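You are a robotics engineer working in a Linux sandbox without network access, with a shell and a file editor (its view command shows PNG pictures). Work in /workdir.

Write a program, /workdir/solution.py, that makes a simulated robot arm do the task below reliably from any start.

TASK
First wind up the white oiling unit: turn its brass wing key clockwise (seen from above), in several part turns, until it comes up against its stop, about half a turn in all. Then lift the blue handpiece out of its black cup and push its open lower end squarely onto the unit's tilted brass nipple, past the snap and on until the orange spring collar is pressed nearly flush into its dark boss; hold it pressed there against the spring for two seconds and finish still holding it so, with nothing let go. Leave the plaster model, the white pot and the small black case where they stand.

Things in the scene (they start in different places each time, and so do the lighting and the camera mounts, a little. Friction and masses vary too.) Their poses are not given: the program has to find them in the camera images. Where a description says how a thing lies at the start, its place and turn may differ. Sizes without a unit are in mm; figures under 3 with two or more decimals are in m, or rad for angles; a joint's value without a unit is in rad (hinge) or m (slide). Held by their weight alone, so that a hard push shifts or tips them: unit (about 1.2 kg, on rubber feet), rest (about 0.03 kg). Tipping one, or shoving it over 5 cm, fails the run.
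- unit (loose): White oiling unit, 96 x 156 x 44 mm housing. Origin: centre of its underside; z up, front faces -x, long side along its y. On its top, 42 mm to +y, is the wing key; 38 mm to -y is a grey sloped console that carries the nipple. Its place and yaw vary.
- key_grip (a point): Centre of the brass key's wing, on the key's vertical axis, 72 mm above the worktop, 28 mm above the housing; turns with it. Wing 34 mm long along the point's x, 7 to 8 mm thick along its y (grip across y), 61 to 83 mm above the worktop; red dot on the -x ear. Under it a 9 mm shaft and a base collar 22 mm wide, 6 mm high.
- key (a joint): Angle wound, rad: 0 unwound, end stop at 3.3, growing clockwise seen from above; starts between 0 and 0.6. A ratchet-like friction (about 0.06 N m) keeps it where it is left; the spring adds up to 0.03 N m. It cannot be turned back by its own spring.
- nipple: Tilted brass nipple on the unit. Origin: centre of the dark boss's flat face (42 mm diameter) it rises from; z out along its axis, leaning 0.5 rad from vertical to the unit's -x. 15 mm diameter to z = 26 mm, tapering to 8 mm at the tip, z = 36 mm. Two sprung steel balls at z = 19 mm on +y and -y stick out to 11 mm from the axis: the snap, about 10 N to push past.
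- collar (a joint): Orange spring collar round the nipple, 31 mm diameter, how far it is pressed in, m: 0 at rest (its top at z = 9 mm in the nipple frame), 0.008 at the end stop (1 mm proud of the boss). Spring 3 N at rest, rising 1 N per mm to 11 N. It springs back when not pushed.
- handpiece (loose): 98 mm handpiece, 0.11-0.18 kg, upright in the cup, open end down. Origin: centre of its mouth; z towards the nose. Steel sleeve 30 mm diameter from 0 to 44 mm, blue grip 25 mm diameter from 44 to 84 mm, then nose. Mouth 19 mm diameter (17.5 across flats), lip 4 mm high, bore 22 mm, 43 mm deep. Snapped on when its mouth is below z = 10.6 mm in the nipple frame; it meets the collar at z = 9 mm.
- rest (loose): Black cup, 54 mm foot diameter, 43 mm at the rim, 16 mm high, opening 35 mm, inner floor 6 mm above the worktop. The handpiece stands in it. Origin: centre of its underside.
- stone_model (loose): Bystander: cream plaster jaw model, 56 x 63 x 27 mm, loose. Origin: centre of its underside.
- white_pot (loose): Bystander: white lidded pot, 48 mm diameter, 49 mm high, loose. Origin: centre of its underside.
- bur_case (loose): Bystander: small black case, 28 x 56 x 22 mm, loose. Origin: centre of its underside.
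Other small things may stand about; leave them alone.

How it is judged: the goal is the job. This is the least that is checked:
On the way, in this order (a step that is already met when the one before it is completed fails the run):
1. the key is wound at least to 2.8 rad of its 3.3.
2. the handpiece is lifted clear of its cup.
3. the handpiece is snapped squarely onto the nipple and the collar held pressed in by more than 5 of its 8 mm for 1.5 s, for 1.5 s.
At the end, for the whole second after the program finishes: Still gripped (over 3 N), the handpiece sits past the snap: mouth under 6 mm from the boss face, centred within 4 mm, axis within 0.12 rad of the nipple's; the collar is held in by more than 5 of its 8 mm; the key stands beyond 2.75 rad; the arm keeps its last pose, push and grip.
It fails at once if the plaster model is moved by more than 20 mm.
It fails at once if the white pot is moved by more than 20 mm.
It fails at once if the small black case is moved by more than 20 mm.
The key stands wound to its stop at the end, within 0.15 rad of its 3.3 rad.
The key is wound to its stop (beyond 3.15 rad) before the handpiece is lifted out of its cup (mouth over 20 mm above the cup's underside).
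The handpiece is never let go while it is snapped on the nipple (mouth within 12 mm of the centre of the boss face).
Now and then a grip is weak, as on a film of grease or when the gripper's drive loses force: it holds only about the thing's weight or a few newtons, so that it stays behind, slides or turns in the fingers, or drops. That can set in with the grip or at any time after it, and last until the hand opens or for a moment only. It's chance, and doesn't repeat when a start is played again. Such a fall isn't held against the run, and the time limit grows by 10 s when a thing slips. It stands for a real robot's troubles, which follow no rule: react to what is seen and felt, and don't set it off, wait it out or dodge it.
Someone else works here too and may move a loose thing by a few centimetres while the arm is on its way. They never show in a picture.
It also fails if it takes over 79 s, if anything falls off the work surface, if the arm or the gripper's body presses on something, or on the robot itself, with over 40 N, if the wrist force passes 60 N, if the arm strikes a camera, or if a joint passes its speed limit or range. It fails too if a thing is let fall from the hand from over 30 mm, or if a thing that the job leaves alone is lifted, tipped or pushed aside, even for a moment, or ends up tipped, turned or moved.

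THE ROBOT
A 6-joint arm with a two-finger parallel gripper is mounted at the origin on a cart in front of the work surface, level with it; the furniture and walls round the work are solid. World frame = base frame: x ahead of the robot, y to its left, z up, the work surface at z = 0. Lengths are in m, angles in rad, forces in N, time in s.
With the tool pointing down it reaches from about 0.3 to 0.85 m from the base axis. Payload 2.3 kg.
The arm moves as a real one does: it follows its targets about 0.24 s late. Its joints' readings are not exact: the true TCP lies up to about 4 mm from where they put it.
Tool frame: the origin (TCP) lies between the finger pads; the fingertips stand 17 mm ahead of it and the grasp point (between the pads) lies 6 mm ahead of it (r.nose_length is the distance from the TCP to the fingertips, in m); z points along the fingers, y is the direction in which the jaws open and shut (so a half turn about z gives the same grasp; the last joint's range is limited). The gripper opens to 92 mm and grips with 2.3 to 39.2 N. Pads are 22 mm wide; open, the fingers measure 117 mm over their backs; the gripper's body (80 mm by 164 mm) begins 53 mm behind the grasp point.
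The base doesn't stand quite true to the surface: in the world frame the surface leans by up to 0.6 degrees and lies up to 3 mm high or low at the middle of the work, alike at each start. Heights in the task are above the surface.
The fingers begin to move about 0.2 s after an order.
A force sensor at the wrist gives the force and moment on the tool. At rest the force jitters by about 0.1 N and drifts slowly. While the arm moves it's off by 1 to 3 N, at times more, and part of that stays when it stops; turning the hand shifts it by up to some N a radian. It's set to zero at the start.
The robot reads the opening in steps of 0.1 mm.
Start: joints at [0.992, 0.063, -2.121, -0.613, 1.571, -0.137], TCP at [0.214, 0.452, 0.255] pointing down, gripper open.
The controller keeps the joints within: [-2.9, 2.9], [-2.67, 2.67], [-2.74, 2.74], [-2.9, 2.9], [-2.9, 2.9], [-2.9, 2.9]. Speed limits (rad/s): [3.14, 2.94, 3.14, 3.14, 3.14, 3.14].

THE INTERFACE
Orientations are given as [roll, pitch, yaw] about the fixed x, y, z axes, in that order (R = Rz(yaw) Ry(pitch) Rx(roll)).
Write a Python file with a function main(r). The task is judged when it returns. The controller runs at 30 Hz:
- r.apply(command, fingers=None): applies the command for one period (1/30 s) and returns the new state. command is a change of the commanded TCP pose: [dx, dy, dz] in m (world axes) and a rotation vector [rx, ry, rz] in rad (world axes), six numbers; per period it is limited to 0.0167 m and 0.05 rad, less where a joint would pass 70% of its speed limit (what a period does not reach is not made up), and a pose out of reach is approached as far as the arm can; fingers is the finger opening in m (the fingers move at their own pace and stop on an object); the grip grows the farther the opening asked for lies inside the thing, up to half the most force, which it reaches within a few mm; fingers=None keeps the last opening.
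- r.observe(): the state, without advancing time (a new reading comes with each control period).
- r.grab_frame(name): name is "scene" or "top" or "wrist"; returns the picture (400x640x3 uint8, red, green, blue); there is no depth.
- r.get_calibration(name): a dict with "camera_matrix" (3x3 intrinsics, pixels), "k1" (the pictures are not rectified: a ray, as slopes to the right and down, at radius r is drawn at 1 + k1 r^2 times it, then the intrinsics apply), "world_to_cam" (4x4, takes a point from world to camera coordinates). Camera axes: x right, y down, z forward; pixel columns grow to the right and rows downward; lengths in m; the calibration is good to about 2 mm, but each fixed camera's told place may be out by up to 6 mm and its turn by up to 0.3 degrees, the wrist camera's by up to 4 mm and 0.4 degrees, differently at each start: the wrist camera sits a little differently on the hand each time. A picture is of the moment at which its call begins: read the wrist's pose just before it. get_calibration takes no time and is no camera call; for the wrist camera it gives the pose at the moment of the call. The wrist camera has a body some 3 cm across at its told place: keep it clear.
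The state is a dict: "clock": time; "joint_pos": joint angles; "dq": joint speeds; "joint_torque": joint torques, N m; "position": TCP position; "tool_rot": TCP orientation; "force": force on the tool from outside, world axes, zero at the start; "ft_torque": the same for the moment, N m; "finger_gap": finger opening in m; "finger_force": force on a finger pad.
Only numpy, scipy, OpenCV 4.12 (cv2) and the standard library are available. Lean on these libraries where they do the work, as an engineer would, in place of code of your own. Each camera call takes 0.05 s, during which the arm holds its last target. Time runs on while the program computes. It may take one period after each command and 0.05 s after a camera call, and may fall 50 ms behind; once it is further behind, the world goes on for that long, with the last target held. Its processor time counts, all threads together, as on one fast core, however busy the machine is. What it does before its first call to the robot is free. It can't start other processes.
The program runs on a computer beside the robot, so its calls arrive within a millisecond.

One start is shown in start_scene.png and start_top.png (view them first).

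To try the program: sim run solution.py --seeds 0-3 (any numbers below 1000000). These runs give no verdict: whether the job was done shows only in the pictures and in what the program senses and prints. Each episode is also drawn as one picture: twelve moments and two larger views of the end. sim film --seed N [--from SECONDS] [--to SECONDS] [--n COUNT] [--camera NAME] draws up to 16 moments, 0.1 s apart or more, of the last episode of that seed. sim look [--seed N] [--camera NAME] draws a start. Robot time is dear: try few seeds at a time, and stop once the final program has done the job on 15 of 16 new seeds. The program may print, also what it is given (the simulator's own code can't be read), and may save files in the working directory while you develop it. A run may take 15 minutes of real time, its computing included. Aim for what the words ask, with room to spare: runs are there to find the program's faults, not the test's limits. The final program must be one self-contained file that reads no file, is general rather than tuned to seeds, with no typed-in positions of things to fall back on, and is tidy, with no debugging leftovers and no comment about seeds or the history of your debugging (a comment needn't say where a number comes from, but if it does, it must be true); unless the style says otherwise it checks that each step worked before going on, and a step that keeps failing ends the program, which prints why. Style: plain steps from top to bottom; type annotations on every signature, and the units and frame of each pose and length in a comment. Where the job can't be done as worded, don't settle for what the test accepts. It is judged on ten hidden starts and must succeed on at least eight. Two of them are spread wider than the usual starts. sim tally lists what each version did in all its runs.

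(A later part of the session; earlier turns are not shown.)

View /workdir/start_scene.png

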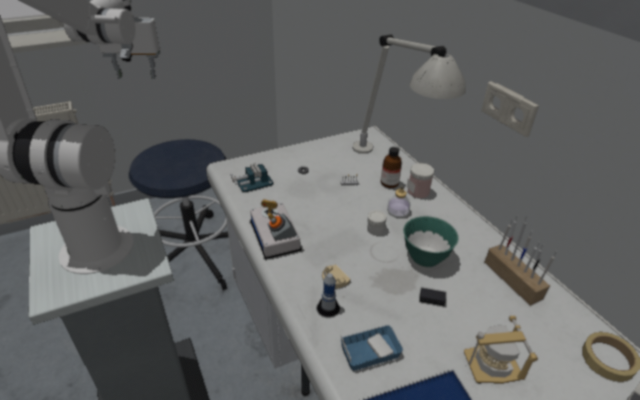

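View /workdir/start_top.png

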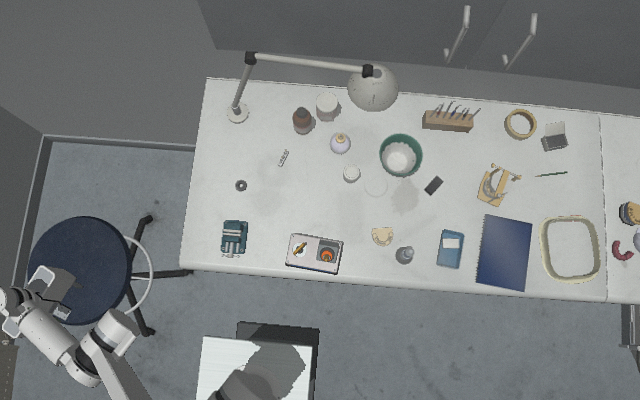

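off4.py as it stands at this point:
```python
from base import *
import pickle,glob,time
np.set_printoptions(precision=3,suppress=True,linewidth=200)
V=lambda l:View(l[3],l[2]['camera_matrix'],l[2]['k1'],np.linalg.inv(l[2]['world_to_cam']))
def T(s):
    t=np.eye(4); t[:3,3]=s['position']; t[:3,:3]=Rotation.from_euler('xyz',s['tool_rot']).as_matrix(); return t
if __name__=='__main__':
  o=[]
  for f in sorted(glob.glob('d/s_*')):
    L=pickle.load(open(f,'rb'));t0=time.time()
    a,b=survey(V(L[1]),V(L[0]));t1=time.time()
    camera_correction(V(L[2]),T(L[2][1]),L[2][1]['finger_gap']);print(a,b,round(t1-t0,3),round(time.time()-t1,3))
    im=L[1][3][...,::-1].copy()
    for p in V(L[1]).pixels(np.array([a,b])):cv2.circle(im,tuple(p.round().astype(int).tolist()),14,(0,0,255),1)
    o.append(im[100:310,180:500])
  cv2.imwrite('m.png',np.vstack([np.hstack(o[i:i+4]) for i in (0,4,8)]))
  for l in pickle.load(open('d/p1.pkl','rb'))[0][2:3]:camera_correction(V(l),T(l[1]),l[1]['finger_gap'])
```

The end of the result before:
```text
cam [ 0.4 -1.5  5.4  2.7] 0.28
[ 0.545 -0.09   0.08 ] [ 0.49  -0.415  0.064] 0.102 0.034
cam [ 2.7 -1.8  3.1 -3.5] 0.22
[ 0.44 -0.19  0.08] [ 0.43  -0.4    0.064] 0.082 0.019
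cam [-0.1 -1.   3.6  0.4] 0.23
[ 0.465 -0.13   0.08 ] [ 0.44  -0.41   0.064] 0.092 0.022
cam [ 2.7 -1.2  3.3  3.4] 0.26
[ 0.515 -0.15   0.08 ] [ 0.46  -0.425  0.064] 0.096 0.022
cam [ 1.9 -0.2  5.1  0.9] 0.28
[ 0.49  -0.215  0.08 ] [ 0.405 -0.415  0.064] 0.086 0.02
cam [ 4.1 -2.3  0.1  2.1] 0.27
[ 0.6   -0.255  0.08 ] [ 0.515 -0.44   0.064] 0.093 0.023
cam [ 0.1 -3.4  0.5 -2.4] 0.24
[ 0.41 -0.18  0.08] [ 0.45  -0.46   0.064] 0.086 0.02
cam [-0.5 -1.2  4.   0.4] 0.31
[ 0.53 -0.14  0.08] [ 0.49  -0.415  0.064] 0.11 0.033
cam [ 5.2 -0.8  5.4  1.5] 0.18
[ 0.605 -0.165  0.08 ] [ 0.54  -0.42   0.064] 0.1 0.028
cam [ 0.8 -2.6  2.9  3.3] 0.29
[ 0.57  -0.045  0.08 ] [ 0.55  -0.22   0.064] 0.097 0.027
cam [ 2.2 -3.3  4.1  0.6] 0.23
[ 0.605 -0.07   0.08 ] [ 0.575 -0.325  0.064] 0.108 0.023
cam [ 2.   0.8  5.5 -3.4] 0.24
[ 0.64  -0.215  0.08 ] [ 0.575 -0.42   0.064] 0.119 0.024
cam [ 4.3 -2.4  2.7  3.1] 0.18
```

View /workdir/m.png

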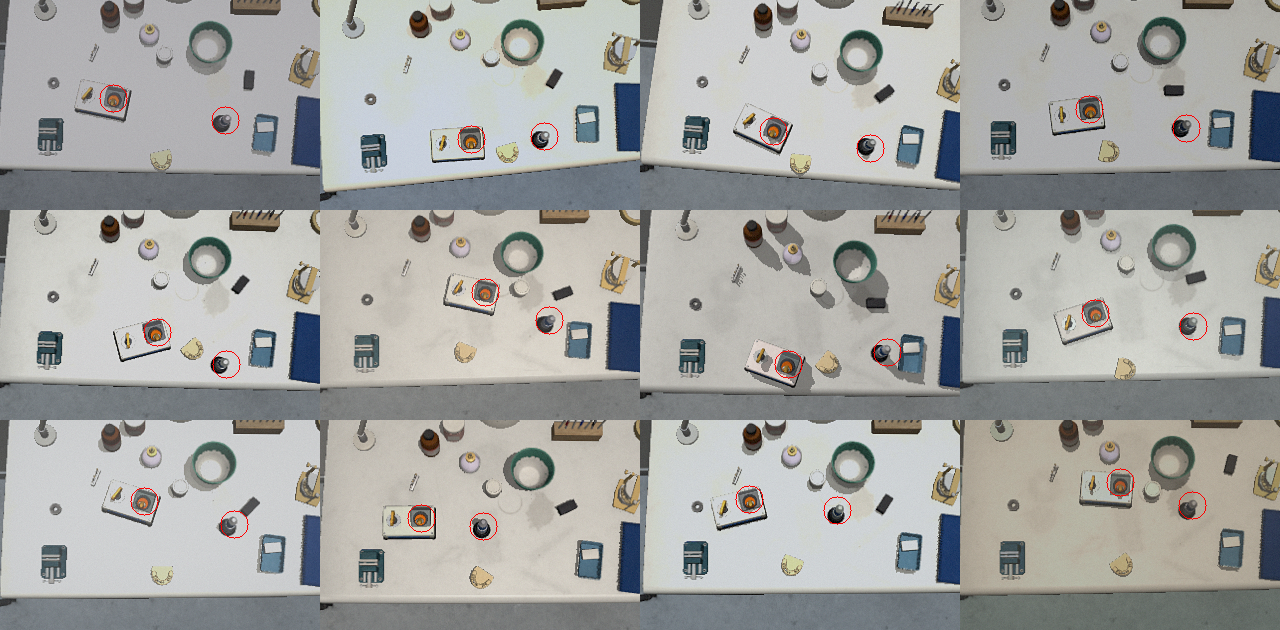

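```bash
cd /workdir; cat > arm.py <<'E'


# ---------------------------------------------------------------- the arm

def elbow_room(tool: Array) -> float:
    """Distance (m) from the shoulder joint to the first wrist joint for a tool pose."""
    axis = tool[:3, 2]
    wrist = tool[:3, 3] - 0.2038 * axis
    azimuth = base_angle(tool)
    outward = np.array([np.cos(azimuth), np.sin(azimuth), 0])
    tilt = np.arctan2(axis @ outward, -axis[2])
    return float(np.hypot(wrist @ outward - 0.211 * np.cos(tilt), wrist[2] - 0.211 * np.sin(tilt) - 0.277))


def base_angle(tool: Array) -> float:
    """The first joint's angle (rad) for a tool pose."""
    x, y, _ = tool[:3, 3] - 0.2038 * tool[:3, 2]
    return float(np.arctan2(y, x) - np.arcsin(0.0684 / np.hypot(x, y)))


def within_reach(tool: Array) -> Array:
    """A free-space tool pose, moved away from the base if the elbow cannot fold so far."""
    outward = 0.005 * tool[:2, 3] / np.linalg.norm(tool[:2, 3])
    while elbow_room(tool) < MIN_ELBOW_ROOM:
        tool = shift(*outward) @ tool
    return tool


MIN_ELBOW_ROOM = 0.155  # m; the elbow's limit lies at 0.144


class Arm:
    """The robot, driven by absolute tool poses in the world frame."""

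    def __init__(self, robot: Any) -> None:
        self.robot = robot
        self.state = robot.observe()
        self.target = self.tool  # the commanded tool pose
        self.camera_fix = np.eye(4)  # the wrist camera's true pose in its told frame

    @property
    def tool(self) -> Array:
        """The measured tool pose."""
        pose = shift(*self.state["position"])
        pose[:3, :3] = Rotation.from_euler("xyz", self.state["tool_rot"]).as_matrix()
        return pose

    @property
    def gap(self) -> float:
        """The opening of the jaws, m."""
        return self.state["finger_gap"]

    def look(self, name: str = "wrist") -> View:
        """Take a picture."""
        self.state = self.robot.observe()
        told = self.robot.get_calibration(name)
        camera = np.linalg.inv(told["world_to_cam"])
        if name == "wrist":
            camera = camera @ self.camera_fix
        return View(self.robot.grab_frame(name), told["camera_matrix"], told["k1"], camera)

    def step(self, goal: Array, fingers: Optional[float] = None) -> None:
        """Command a nearby tool pose for one period."""
        self.state = self.robot.apply(difference(goal, self.target), fingers)
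        self.target = goal

    def wait(self, seconds: float, fingers: Optional[float] = None) -> Array:
        """Hold still; returns the mean force (N) and moment (N m) of the last 0.2 s, world axes."""
        readings = []
        for _ in range(round(seconds * RATE)):
            self.step(self.target, fingers)
            readings.append(np.r_[self.state["force"], self.state["ft_torque"]])
        return np.mean(readings[-6:], axis=0)

    def path(self, goal: Array, speed: float) -> list[Array]:
        """Tool poses, one per period, to the goal at up to `speed` (m/s).

        The path curves round the base, and the hand turns the way its last joint can.
        """
        def coordinates(tool: Array) -> Array:
            x, y, z = tool[:3, 3]
            yaw, pitch, roll = Rotation.from_matrix((tool @ DOWN)[:3, :3]).as_euler("ZYX")
            return np.array([np.hypot(x, y), np.arctan2(y, x), z, nearest(yaw, base_angle(tool)), pitch, roll])

        start, end = coordinates(self.target), coordinates(goal)
        change = end - start
        length = np.linalg.norm(change[:3] * [1, max(start[0], end[0]), 1])
        cruise = max(length / speed, np.linalg.norm(change[3:]) / 1.35, 0.1)
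        ramp = np.hanning(round(RATE * min(0.5, 0.25 + cruise)) + 2)[1:-1]
        rates = np.convolve(np.ones(int(np.ceil(cruise * RATE))), ramp)
        poses = []
        for radius, azimuth, z, *angles in start + np.outer(np.cumsum(rates) / rates.sum(), change):
            pose = shift(radius * np.cos(azimuth), radius * np.sin(azimuth), z)
            pose[:3, :3] = Rotation.from_euler("ZYX", angles).as_matrix()
            poses.append(pose @ DOWN)
        return poses

    def move(self, goal: Array, speed: float = 0.25, fingers: Optional[float] = None,
             settle: float = 0.45) -> None:
        """Move through free space and let the arm catch up for `settle` seconds."""
        for pose in self.path(goal, speed):
            self.step(pose, fingers)
        if settle:
            self.wait(settle)


def nearest(angle: float, reference: float, period: float = 2 * np.pi) -> float:
    """The angle (rad), changed by whole periods to lie nearest the reference."""
    return angle + period * round((reference - angle) / period)
E
cat > key.py <<'E'


# ---------------------------------------------------------------- the unit and its key

def key_pose(unit: Array, angle: float) -> Array:
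    """The pose of the key's wing when it is wound by an angle (rad)."""
    return unit @ KEY_IN_UNIT @ turn(z=-angle)


def find_unit(view: View, collar: Array, angle: float) -> Optional[tuple[Array, float]]:
    """The unit's pose and its key's angle (rad), given the collar's rough place (m, world)."""
    orange = [view.point_at(b.mean(axis=0), 0.08) for b in blobs(view.tint(ORANGE) > 0.42, 150)]
    orange = [p for p in orange if np.linalg.norm(p[:2] - collar[:2]) < 0.09]
    if not orange:
        return None
    collar = min(orange, key=lambda p: np.linalg.norm(p - collar))
    warm = view.tint(WARM)
    results = []
    for outline in blobs(warm > 0.4, 100):
        ends = np.array([view.point_at(p, 0.075) for p in outline[::3]])
        wing = ends.mean(axis=0)
        if abs(np.linalg.norm(wing[:2] - collar[:2]) - 0.081) > 0.012:
            continue
        yaw = np.arctan2(wing[1] - collar[1], wing[0] - collar[0]) - np.pi / 2 + 0.1
        unit = shift(*wing[:2]) @ turn(z=yaw) @ shift(y=-KEY_IN_UNIT[1, 3])
        along = np.linalg.svd(ends[:, :2] - wing[:2], full_matrices=False)[2][0]
        wound = nearest(yaw - np.arctan2(along[1], along[0]), angle, np.pi)
        seen = [patch_near(warm, view.pixels(points), 0.4, 15) for points in
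                (carry(unit @ NIPPLE_IN_UNIT, NIPPLE_SHAPE), carry(key_pose(unit, wound), WING_SHAPE))]
        if any(patch is None for patch in seen):
            continue

        def misfit(x: Array) -> Array:
            moved = unit @ shift(*x[:3]) @ turn(z=x[3])
            return np.r_[extent(view.pixels(carry(moved @ NIPPLE_IN_UNIT, NIPPLE_SHAPE))) - seen[0],
                         extent(view.pixels(carry(key_pose(moved, wound + x[4]), WING_SHAPE))) - seen[1]]

        x, error = fit(misfit, np.array([0.01, 0.01, 0.005, 0.1, 0.2]))
        results.append((error, unit @ shift(*x[:3]) @ turn(z=x[3]), wound + x[4]))
    error, unit, wound = min(results, key=lambda result: result[0], default=(np.inf, None, 0.0))
    if unit is not None: print("unit", np.round(unit[:3, 3], 4), round(heading(unit), 3), round(wound, 3), round(error, 2))
    return (unit, wound) if error < 1.0 else None


def inspect_unit(arm: Arm, collar: Array, angle: float) -> tuple[Array, float]:
    """Hover over the collar's rough place (m, world) and measure the unit's pose and key angle."""
    for back, height in ((0.045, 0.16), (0.07, 0.2), (0.02, 0.2)):
        arm.move(within_reach(shift(min(collar[0] - back, 0.6), collar[1] + 0.035, height) @ DOWN), 0.35, 0.092)
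        found = find_unit(arm.look(), collar, angle)
        if found is not None:
            return found
    raise StepFailed("the oiling unit cannot be found in the wrist camera's picture")


def find_key(view: View, unit: Array, angle: float) -> Optional[tuple[Array, float]]:
    """The unit's pose and key angle (rad), updated from a close look at the wing alone."""
    seen = patch_near(view.tint(WARM), view.pixels(carry(key_pose(unit, angle), WING_SHAPE)), 0.4, 25)
    if seen is None:
        return None

    def misfit(x: Array) -> Array:
        return extent(view.pixels(carry(key_pose(shift(*x[:3]) @ unit, angle + x[3]), WING_SHAPE))) - seen

    x, error = fit(misfit, np.array([0.005, 0.005, 0.0005, 0.3]))
    print("key", np.round(x * 1000, 1), round(angle + x[3], 3), round(error, 2))
    if error > 1.0 or np.linalg.norm(x[:2]) > 0.008:
        return None
    return shift(*x[:3]) @ unit, angle + x[3]


KEY_OPENING = 0.03  # m


def key_grasp(unit: Array, angle: float, flipped: bool) -> Array:
    """The tool pose with the wing between the pads; `flipped` is the same grasp half a turn back."""
    return key_pose(unit, angle) @ shift(z=GRASP_AHEAD + 0.001) @ turn(z=np.pi * flipped) @ DOWN


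def part_turn(arm: Arm, sweep: float, to_stop: bool) -> float:
    """Grip the wing, turn it clockwise by `sweep` (rad) and let go; returns the angle turned."""
    rest = arm.wait(0.2, 0.0)
    arm.wait(0.45)
    start, thickness = arm.tool, arm.gap
    fast = sweep - 0.12 * to_stop
    poses = arm.path(arm.target @ turn(z=fast), 0.1)
    if to_stop:
        poses += [poses[-1] @ turn(z=extra) for extra in np.arange(0.008, 0.36, 0.008)]
    else:
        poses += [poses[-1]] * 6
    for pose in poses:
        arm.step(pose)
        moment = arm.state["ft_torque"][2] - rest[5]
        if moment > 0.22 or arm.gap > thickness + 0.002:
            print("stop", moment, arm.gap)
            break
    arm.wait(0.55, KEY_OPENING)
    return -float(difference(arm.tool, start)[5])


def wind(arm: Arm, unit: Array, angle: float) -> tuple[Array, float]:
    """Wind the key in part turns; ends above it, at the stop or when the wing is lost from sight."""
    above = shift(z=0.035)
    flipped, straddling = False, False
    for _ in range(7):
        left = KEY_STOP - angle
        turns = max(1, int(np.ceil(left / 1.2)))
        last_joint = base_angle(key_pose(unit, angle) @ DOWN) - heading(unit) + angle
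        flip = last_joint + left / turns > 2.2
        if not straddling or flip != flipped:
            if straddling:
                arm.move(above @ arm.target, settle=0)
            flipped = flip
            arm.move(above @ key_grasp(unit, angle, flipped), fingers=KEY_OPENING)
            found = find_key(arm.look(), unit, angle)
            if found is None:
                return unit, angle
            unit, angle = found
            straddling = True
        arm.move(key_grasp(unit, angle, flipped), 0.1, settle=0.3)
        angle += part_turn(arm, (KEY_STOP - angle) / turns, turns == 1)
        found = find_key(arm.look(), unit, angle)
        if found is None:
            break
        unit, angle = found
        if angle > KEY_STOP - 0.06:
            break
    arm.move(above @ arm.target, settle=0)
    return unit, angle
E
cat > t1.py <<'E'


def main(r: Any) -> None:
    arm = Arm(r)
    arm.camera_fix = camera_correction(arm.look(), arm.tool, arm.gap)
    collar, grip = survey(arm.look("top"), arm.look("scene"))
    unit, angle = inspect_unit(arm, collar, 0.3)
    unit, angle = wind(arm, unit, angle)
    unit, angle = inspect_unit(arm, (unit @ NIPPLE_IN_UNIT)[:3, 3], angle)
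    arm.move(shift(grip[0]-.02, grip[1], .15) @ DOWN); arm.look()
    arm.move(shift(grip[0]+.03, grip[1], .13) @ turn(y=.5) @ DOWN); arm.look()
    arm.move(shift(grip[0]+.015, grip[1], .095) @ turn(y=.5) @ DOWN); arm.look()
    arm.move(shift(grip[0]+.003, grip[1], .07) @ turn(y=.5) @ DOWN); arm.look()
E
cat > wrap.py <<'E'


import pickle as _pk, glob as _gl, builtins as _bi, time as _tm
_main = main
class _Rec:
    def __init__(s, r): s.r=r; s.tr=[]; s.pics=[]
    def observe(s): return s.r.observe()
    def get_calibration(s,n): return s.r.get_calibration(n)
    def grab_frame(s,n):
        st=s.r.observe(); c=s.r.get_calibration(n); im=s.r.grab_frame(n); s.pics.append((n,st,c,im)); return im
    def apply(s,c,f=None):
        c,f=_hook(s,c,f)
        st=s.r.apply(c,f); s.tr.append(dict(st,cmd=np.array(c),f=f)); return st
def _hook(s,c,f): return c,f
def main(r):
    global print
    rec=_Rec(r)
    print=lambda *a:_bi.print('%.1f'%r.observe()['clock'],*a)
    try: _main(rec)
    finally:
        name='d/r_%03d.pkl'%len(_gl.glob('d/r_*')); print(name)
        _pk.dump((rec.pics,rec.tr),open(name,'wb'))
E
cat base.py arm.py key.py t1.py wrap.py > dev.py; sim run dev.py --seeds 11,17
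```

```text
seed 11: ran (29.7 s)
  peaks (forces smoothed over 0.04 s; joint_speed as a share of its limit): {'wrist_N': 5.8, 'joint_speed': 0.44}
  printed:
    0.1 cam [ 0.1 -3.4  0.5 -2.4] 0.25
    3.3 unit [ 0.4276 -0.1429 -0.0016] -0.308 0.11 0.14
    4.8 key [ 0.2 -0.7 -0.4 -6.5] 0.104 0.09
    8.6 key [  0.7  -0.3   1.5 -22.4] 1.147 0.12
    12.0 key [  0.2  -0.1  -0.  -14.9] 2.208 0.07
    15.9 key [-0.8 -0.  -1.4  1. ] 2.209 0.14
    19.9 stop 0.23024141566477455 0.0076950000000000005
    20.5 key [   0.5    0.5    0.8 -109.9] 3.317 0.22
    22.5 unit [ 0.4277 -0.1429 -0.0017] -0.308 3.316 0.21
    28.4 d/r_001.pkl
seed 17: ran (29.2 s)
  peaks (forces smoothed over 0.04 s; joint_speed as a share of its limit): {'wrist_N': 5.46, 'joint_speed': 0.54}
  printed:
    0.1 cam [ 1.9  0.7  5.4 -3.9] 0.22
    3.7 unit [ 0.6436 -0.1805 -0.0027] -0.07 0.145 0.13
    5.0 key [ 0.4 -0.6  0.1  6.2] 0.151 0.09
    8.9 key [  0.4  -0.4   0.8 -13.8] 1.187 0.13
    12.3 key [-0.1  0.1 -0.6 -4.4] 2.239 0.2
    16.1 key [-0.1  0.5 -0.4 -8.6] 2.23 0.13
    20.1 stop 0.23053747334802605 0.007425
    20.7 key [  0.3  -0.1   0.9 -87.7] 3.322 0.15
    22.5 unit [ 0.6436 -0.18   -0.0026] -0.072 3.314 0.16
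    27.9 d/r_000.pkl
seed 11 drawn, picture: /workdir/pics/film_30_11.png
seed 17 drawn, picture: /workdir/pics/film_30_17.png
2 run
```

```bash
cd /workdir; python3 -c "
import pickle,cv2,numpy as np
np.set_printoptions(precision=3,suppress=True,linewidth=200)
o=[]
for k in (0,1):
  log,tr=pickle.load(open(f'd/r_00{k}.pkl','rb'))
  o.append(np.vstack([cv2.resize(l[3][80:340,140:460,::-1],None,fx=1.5,fy=1.5,interpolation=cv2.INTER_CUBIC) for l in log[-4:]]))
cv2.imwrite('m.png',np.hstack(o))
for s in tr[::3]:
  if 5.5<s['clock']<8.7 or 18.5<s['clock']<21: print(round(s['clock'],2),s['position'],round(s['tool_rot'][2],3),s['force'],s['ft_torque'],round(s['finger_gap'],4),round(s['finger_force'],1))
print(np.array([s['joint_pos'] for s in tr]).min(0),np.array([s['joint_pos'] for s in tr]).max(0))
"
```

View /workdir/m.png

View /workdir/pics/film_30_17.png

```text
5.58 [ 0.44  -0.103  0.082] -0.412 [-0.407  0.245  0.023] [-0.016 -0.007  0.006] 0.03 0.0
5.68 [ 0.441 -0.103  0.08 ] -0.412 [-0.383  0.222 -0.273] [-0.026 -0.006  0.001] 0.03 0.0
5.78 [ 0.441 -0.103  0.079] -0.411 [-0.262  0.123 -0.052] [-0.015 -0.008  0.007] 0.03 0.0
5.88 [ 0.441 -0.103  0.079] -0.411 [-0.03   0.011  0.152] [-0.022 -0.007  0.009] 0.03 0.0
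5.98 [ 0.441 -0.103  0.079] -0.412 [-0.356  0.271  0.091] [-0.02  -0.015 -0.013] 0.03 0.0
6.08 [ 0.441 -0.103  0.078] -0.412 [-0.374  0.291  0.212] [-0.024 -0.007  0.011] 0.03 0.0
6.18 [ 0.441 -0.103  0.078] -0.412 [-0.276  0.239  0.053] [-0.02  -0.01   0.002] 0.0219 0.0
6.28 [ 0.441 -0.103  0.078] -0.412 [-0.78  -0.896  0.071] [-0.408  0.167 -0.001] 0.0095 1.6
6.38 [ 0.441 -0.104  0.078] -0.412 [-1.371 -0.359  1.277] [-0.152  0.183 -0.002] 0.0073 19.6
6.48 [ 0.441 -0.104  0.078] -0.412 [-1.439 -0.303  1.578] [-0.154  0.201  0.008] 0.0073 19.6
6.58 [ 0.441 -0.104  0.078] -0.412 [-1.68  -0.365  2.089] [-0.143  0.223  0.008] 0.0073 19.6
6.68 [ 0.441 -0.104  0.078] -0.412 [-1.572 -0.219  2.5  ] [-0.138  0.234 -0.004] 0.0073 19.6
6.78 [ 0.441 -0.104  0.078] -0.416 [-1.848 -0.88   2.665] [-0.262  0.285  0.014] 0.0073 19.6
6.88 [ 0.441 -0.104  0.078] -0.434 [-1.771 -1.816  3.188] [-0.405  0.305  0.049] 0.0073 19.6
6.98 [ 0.441 -0.104  0.078] -0.48 [-1.114 -2.032  2.976] [-0.422  0.276  0.077] 0.0073 19.6
7.08 [ 0.441 -0.104  0.078] -0.557 [-1.535 -1.287  3.093] [-0.35   0.241  0.077] 0.0073 19.6
7.18 [ 0.441 -0.104  0.078] -0.66 [-2.026 -0.922  3.07 ] [-0.249  0.189  0.066] 0.0074 19.6
7.28 [ 0.441 -0.104  0.078] -0.778 [-0.586 -0.228  3.193] [-0.193  0.137  0.083] 0.0074 19.6
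7.38 [ 0.441 -0.104  0.078] -0.903 [-0.467  0.352  1.791] [-0.133  0.042  0.081] 0.0074 19.6
7.48 [ 0.441 -0.104  0.078] -1.033 [-0.224  0.389  1.952] [-0.082 -0.052  0.082] 0.0074 19.6
7.58 [ 0.441 -0.103  0.078] -1.161 [0.506 0.895 1.664] [-0.071 -0.168  0.083] 0.0074 19.6
7.68 [ 0.441 -0.103  0.078] -1.275 [1.468 0.841 2.584] [-0.037 -0.294  0.077] 0.0074 19.6
7.78 [ 0.441 -0.103  0.078] -1.363 [2.73  0.683 2.101] [-0.021 -0.39   0.087] 0.0074 19.6
7.88 [ 0.441 -0.103  0.078] -1.418 [2.414 0.662 1.72 ] [-0.032 -0.434  0.079] 0.0074 19.6
7.98 [ 0.441 -0.103  0.078] -1.449 [2.764 1.06  1.736] [-0.024 -0.468  0.073] 0.0074 19.6
8.08 [ 0.441 -0.103  0.078] -1.464 [2.223 1.026 4.335] [ 0.011 -0.386  0.075] 0.0074 19.6
8.18 [ 0.441 -0.103  0.078] -1.472 [1.416 1.447 5.731] [ 0.072 -0.216  0.082] 0.0074 19.6
8.28 [ 0.44  -0.103  0.077] -1.475 [0.283 0.154 0.302] [-0.016  0.005  0.007] 0.0119 0.0
8.38 [ 0.44  -0.103  0.077] -1.477 [0.01  0.423 0.291] [-0.03   0.007 -0.001] 0.0238 0.0
8.48 [ 0.44  -0.103  0.077] -1.478 [-0.03   0.564  0.149] [-0.019  0.004 -0.003] 0.0293 0.0
8.63 [ 0.44  -0.103  0.077] -1.478 [-0.03   0.438  0.027] [-0.026  0.008 -0.009] 0.03 0.0
18.53 [ 0.441 -0.104  0.078] 0.136 [-0.503 -0.456  3.19 ] [-0.004  0.164  0.096] 0.0074 19.6
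18.63 [ 0.441 -0.104  0.078] 0.008 [-1.74   0.203  2.988] [0.013 0.142 0.102] 0.0074 19.6
18.73 [ 0.441 -0.104  0.078] -0.111 [-0.74   0.334  3.46 ] [0.029 0.086 0.099] 0.0074 19.6
18.83 [ 0.441 -0.104  0.078] -0.208 [-0.39   0.716  3.989] [0.075 0.097 0.097] 0.0074 19.6
18.93 [ 0.441 -0.104  0.078] -0.273 [-0.392  0.74   3.522] [0.133 0.081 0.102] 0.0074 19.6
19.03 [ 0.441 -0.104  0.078] -0.313 [-0.394  1.152  3.303] [0.141 0.072 0.097] 0.0074 19.6
19.13 [ 0.441 -0.104  0.078] -0.343 [-0.106  1.845  3.457] [0.243 0.029 0.097] 0.0074 19.6
19.23 [ 0.441 -0.104  0.078] -0.37 [0.402 2.455 3.217] [ 0.399 -0.05   0.097] 0.0074 19.6
19.33 [ 0.441 -0.104  0.078] -0.394 [0.606 2.482 3.427] [ 0.368 -0.088  0.112] 0.0074 19.6
19.43 [ 0.441 -0.104  0.078] -0.418 [0.42  2.268 3.377] [ 0.322 -0.08   0.099] 0.0074 19.6
19.53 [ 0.441 -0.104  0.078] -0.442 [0.591 1.788 3.687] [ 0.255 -0.119  0.104] 0.0074 19.6
19.63 [ 0.441 -0.104  0.078] -0.466 [0.884 1.626 3.465] [ 0.238 -0.133  0.114] 0.0074 19.6
19.73 [ 0.441 -0.104  0.078] -0.49 [1.006 1.279 3.199] [ 0.218 -0.159  0.11 ] 0.0074 19.6
19.83 [ 0.441 -0.104  0.078] -0.514 [0.924 1.333 3.253] [ 0.2   -0.175  0.102] 0.0074 19.6
19.93 [ 0.441 -0.104  0.078] -0.538 [0.987 1.1   3.385] [ 0.168 -0.187  0.234] 0.0077 19.9
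20.03 [ 0.441 -0.104  0.078] -0.561 [0.751 0.989 2.901] [ 0.14  -0.139  0.345] 0.008 20.3
20.13 [ 0.441 -0.104  0.078] -0.577 [1.222 0.912 2.852] [ 0.096 -0.159  0.437] 0.0081 20.9
20.23 [ 0.44  -0.104  0.078] -0.587 [-0.155  0.446  0.323] [-0.022 -0.006  0.001] 0.0162 0.0
20.33 [ 0.44  -0.104  0.077] -0.591 [-0.253  0.361 -0.022] [-0.009 -0.019  0.01 ] 0.0273 0.0
20.43 [ 0.44  -0.104  0.077] -0.593 [-0.221  0.376 -0.025] [-0.024  0.003  0.008] 0.0297 0.0
20.58 [ 0.44  -0.104  0.077] -0.594 [-0.27   0.312  0.014] [-0.022 -0.004 -0.007] 0.03 0.0
20.68 [ 0.44  -0.103  0.077] -0.594 [-0.268  0.486 -0.002] [-0.021 -0.006  0.001] 0.03 0.0
20.78 [ 0.44  -0.103  0.078] -0.595 [-0.439  0.314 -0.279] [-0.023 -0.005 -0.007] 0.03 0.0
20.88 [ 0.439 -0.103  0.082] -0.595 [-0.665  0.079 -0.768] [-0.019 -0.001  0.007] 0.03 0.0
20.98 [ 0.44  -0.103  0.093] -0.595 [-0.571  0.579  0.495] [-0.027 -0.009 -0.003] 0.03 0.0
[-0.927  0.029 -2.578 -1.401  1.224 -1.008] [ 0.992  0.822 -1.288 -0.121  1.572  2.151]
```

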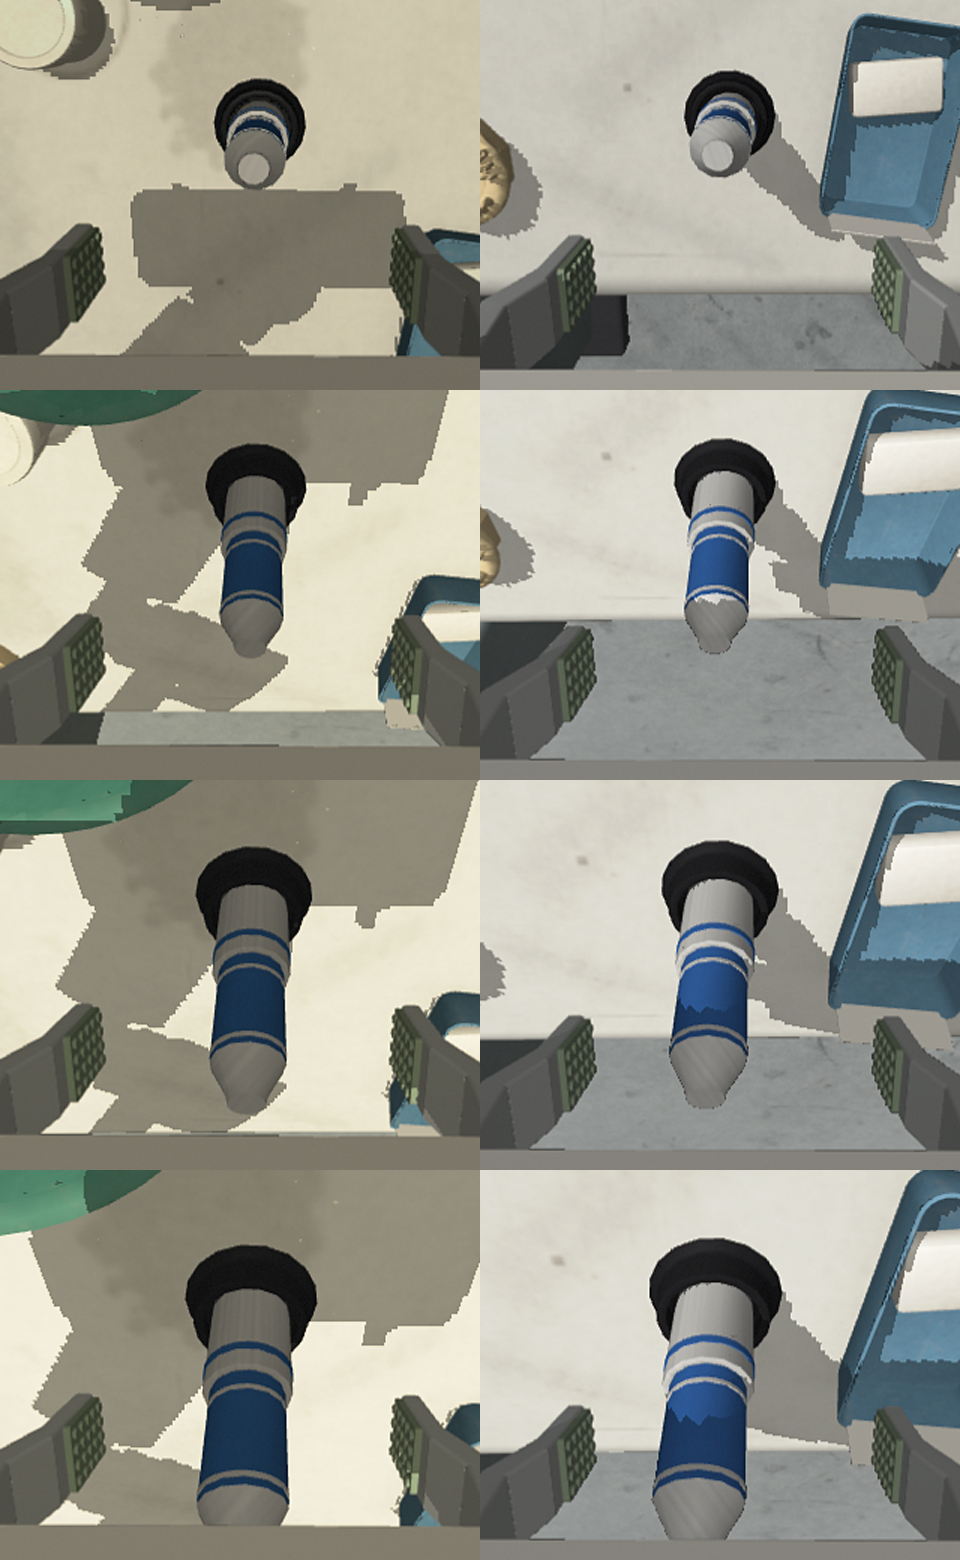

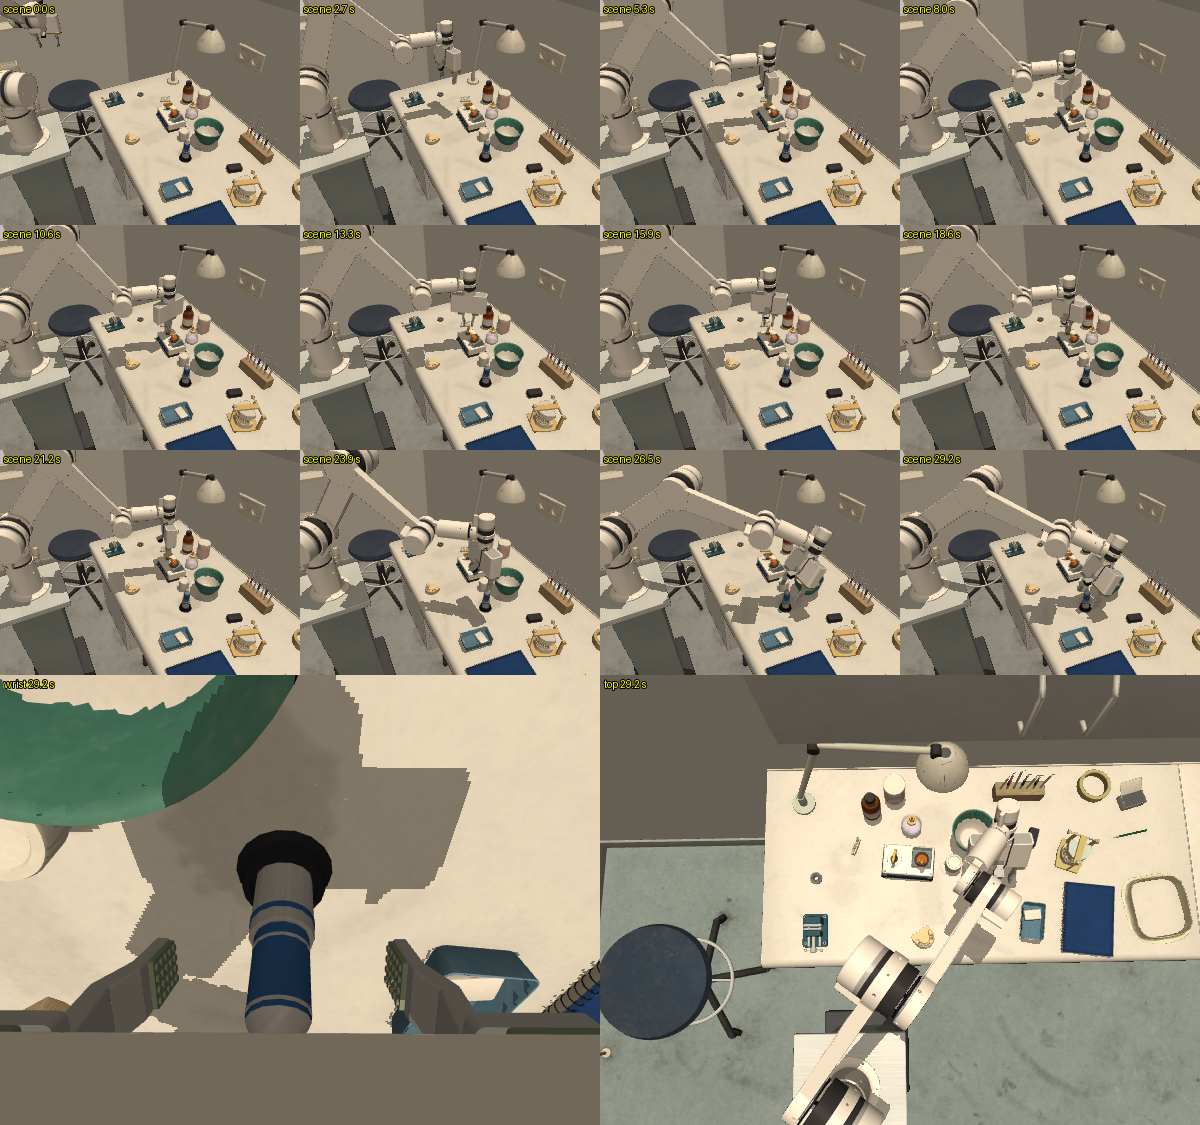

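```bash
cd /workdir; cat > off5.py <<'E'
from off4 import *
def band(pose,cam,r,z0,z1):
    c=np.linalg.inv(pose)@cam[:,3];a=np.arctan2(c[1],c[0])+np.linspace(-1,1,17)*np.arccos(r/np.hypot(c[0],c[1]))
    return carry(pose,np.array([[r*np.cos(t),r*np.sin(t),z] for z in (z0,z1) for t in a]))
obs=[];g0=[]
for k,uz in ((0,-.0027),(1,-.0016)):
    log,tr=pickle.load(open(f'd/r_00{k}.pkl','rb'))
    fix=camera_correction(V(log[0]),T(log[0][1]),log[0][1]['finger_gap']);g=survey(V(log[1]),V(log[2]))[1];g0+=[g[0],g[1],uz+.006]
    for l in log[-3:]:
        v=V(l);v.camera=v.camera@fix;t=v.tint((0,-1,1))
        b=[x for x in blobs(t>.3,20) if abs(x[:,0].mean()-310)<50];b.sort(key=lambda x:x[:,1].min());print(len(b),[np.median(t[x[:,1].astype(int),x[:,0].astype(int)]) for x in b],t.max())
        cup=max([x for x in blobs(v.image.max(2)<45,300) if x[:,1].min()<180 and x[:,1].min()>60 and abs(x[:,0].mean()-310)<50],key=len)
        if len(b)==4:obs.append((k,v,[extent(x)+.3 for x in b],extent(cup)+.3))
def res(x,s=0):
    o=[]
    for k,v,e,cup in obs:
        P=shift(*x[3*k:3*k+3]);z=x[6:14]
        for i in range(4):o.append(extent(v.pixels(band(P,v.camera,x[14] if i==0 else x[15],z[2*i],z[2*i+1])))-e[i])
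        o.append((extent(v.pixels(rings((.027,-.006))+[*x[16+2*k:18+2*k],x[3*k+2]]))-cup)[13:24])
    return o if s else np.r_[np.concatenate(o),(x[13]-.084)*3000]
x0=np.r_[g0,.031,.033,.044,.05,.052,.079,.081,.084,.015,.0125,g0[:2],g0[3:5]]
x=least_squares(res,x0,loss='soft_l1',f_scale=.5,x_scale=.001).x;print(x*1000,g0)
np.set_printoptions(precision=1)
for e in res(x,1)[:15]:print(e)
E
python3 off5.py
```

```text
cam [ 1.9  0.7  5.4 -3.9] 0.22
4 [np.float32(0.43867016), np.float32(0.43507552), np.float32(0.4231918), np.float32(0.42799282)] 0.6158383
4 [np.float32(0.43773568), np.float32(0.43848705), np.float32(0.42911553), np.float32(0.427508)] 0.6056123
4 [np.float32(0.43308568), np.float32(0.43874073), np.float32(0.4094354), np.float32(0.44134998)] 0.59886336
cam [ 0.1 -3.4  0.5 -2.4] 0.25
4 [np.float32(0.409235), np.float32(0.4501183), np.float32(0.4333768), np.float32(0.45691252)] 0.6034782
4 [np.float32(0.4052751), np.float32(0.4531926), np.float32(0.4315884), np.float32(0.43348932)] 0.6133714
4 [np.float32(0.4094224), np.float32(0.45293498), np.float32(0.4390738), np.float32(0.44706583)] 0.59030676
[ 578.693 -419.801    2.907  462.941 -452.011    3.998   37.969   39.771   47.754   49.169   55.098   79.189   83.831   84.308   14.475   11.746  572.465 -419.098  456.666 -451.335] [np.float64(0.575), np.float64(-0.41999999999999993), 0.0033, np.float64(0.45), np.float64(-0.45999999999999996), 0.0044]
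[ 1.5  2.6  3.6  4.3  4.7  4.7  4.4  3.5  3.4  3.   2.4  1.6  0.7 -0.2 -0.2  0.3  0.6  0.9  1.   1.   0.9  1.   0.3  0.4]
[ 0.5  0.9  1.1  1.3  1.4  1.3  1.2  0.5  0.4  0.2  0.1 -0.1 -0.3 -0.2  0.3  0.3  0.8  1.   1.2  0.9  0.6  1.2  0.6  0.5]
[-0.1  0.1  0.3  0.4  0.5  0.5  0.5  0.9  0.9  0.9  0.7  0.5  0.2  0.1  0.3  0.3  0.8  0.7  1.5  1.   0.8  0.7  0.3  0.4]
[1.  1.9 2.6 3.1 3.3 3.4 3.1 2.9 3.2 3.2 3.  2.6 1.9 1.3 1.1 1.1 1.4 1.2 1.5 1.4 0.9 0.7 0.1 0.2]
[ 0.4  0.5  0.1 -0.1 -0.1 -0.1 -0.1 -0.1  0.4  0.4  0.7]
[ 0.7  1.1  1.4  1.6  1.6  1.6  1.4  2.1  2.   1.8  1.4  0.9  0.3 -0.5 -0.3 -0.   0.2  0.2  0.4  0.3  0.3  0.3  0.1  0. ]
[ 0.1  0.1  0.1  0.  -0.  -0.1 -0.2 -0.1 -0.  -0.  -0.  -0.1 -0.1 -0.4  0.2  0.4  0.3  0.2  0.4  0.3  0.   0.1 -0.   0.3]
[-0.2 -0.2 -0.1 -0.1 -0.1 -0.2 -0.2 -0.  -0.  -0.  -0.  -0.1 -0.1 -0.2  0.2  0.5  0.4  0.2  0.5  0.4  0.1  0.2  0.1 -0.1]
[-0.   0.2  0.4  0.6  0.7  0.7  0.7 -1.1 -1.  -0.8 -0.6 -0.3 -0.1 -0.   0.7  0.8  1.   0.7  1.2  0.5  0.3  0.3 -0.1 -0.4]
[ 0.5  0.5  0.5 -0.2 -0.3  0.  -0.4 -0.2  0.1  0.3  0.6]
[ 0.3  0.5  0.6  0.7  0.7  0.6  0.5 -1.3 -1.2 -1.  -0.7 -0.4 -0.2 -0.8 -0.5 -0.5 -0.3 -0.3 -0.3 -0.2 -0.4 -0.2 -0.4 -0.1]
[ 0.   0.   0.  -0.  -0.1 -0.1 -0.2 -0.4 -0.3 -0.2 -0.1  0.   0.1 -0.3  0.1 -0.3 -0.3 -0.4 -0.6 -0.4 -0.6 -0.2 -0.3 -0.2]
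[-0.9 -0.9 -0.7 -0.6 -0.4 -0.2 -0.1 -1.1 -0.9 -0.7 -0.4 -0.2  0.1 -0.1 -0.  -0.3 -0.3 -0.6 -0.  -0.6 -0.8 -0.4 -0.4 -0.3]
[-0.7 -0.8 -0.7 -0.7 -0.6 -0.5 -0.4 -0.4 -0.2  0.1  0.3  0.4  0.5  0.2  0.7  0.2 -0.1 -0.4 -0.6 -0.6 -0.6 -0.9 -0.6 -0.8]
[ 0.5  0.5 -0.1 -0.3 -0.4  0.4 -0.8 -0.6  0.2  0.3  0.7]
```

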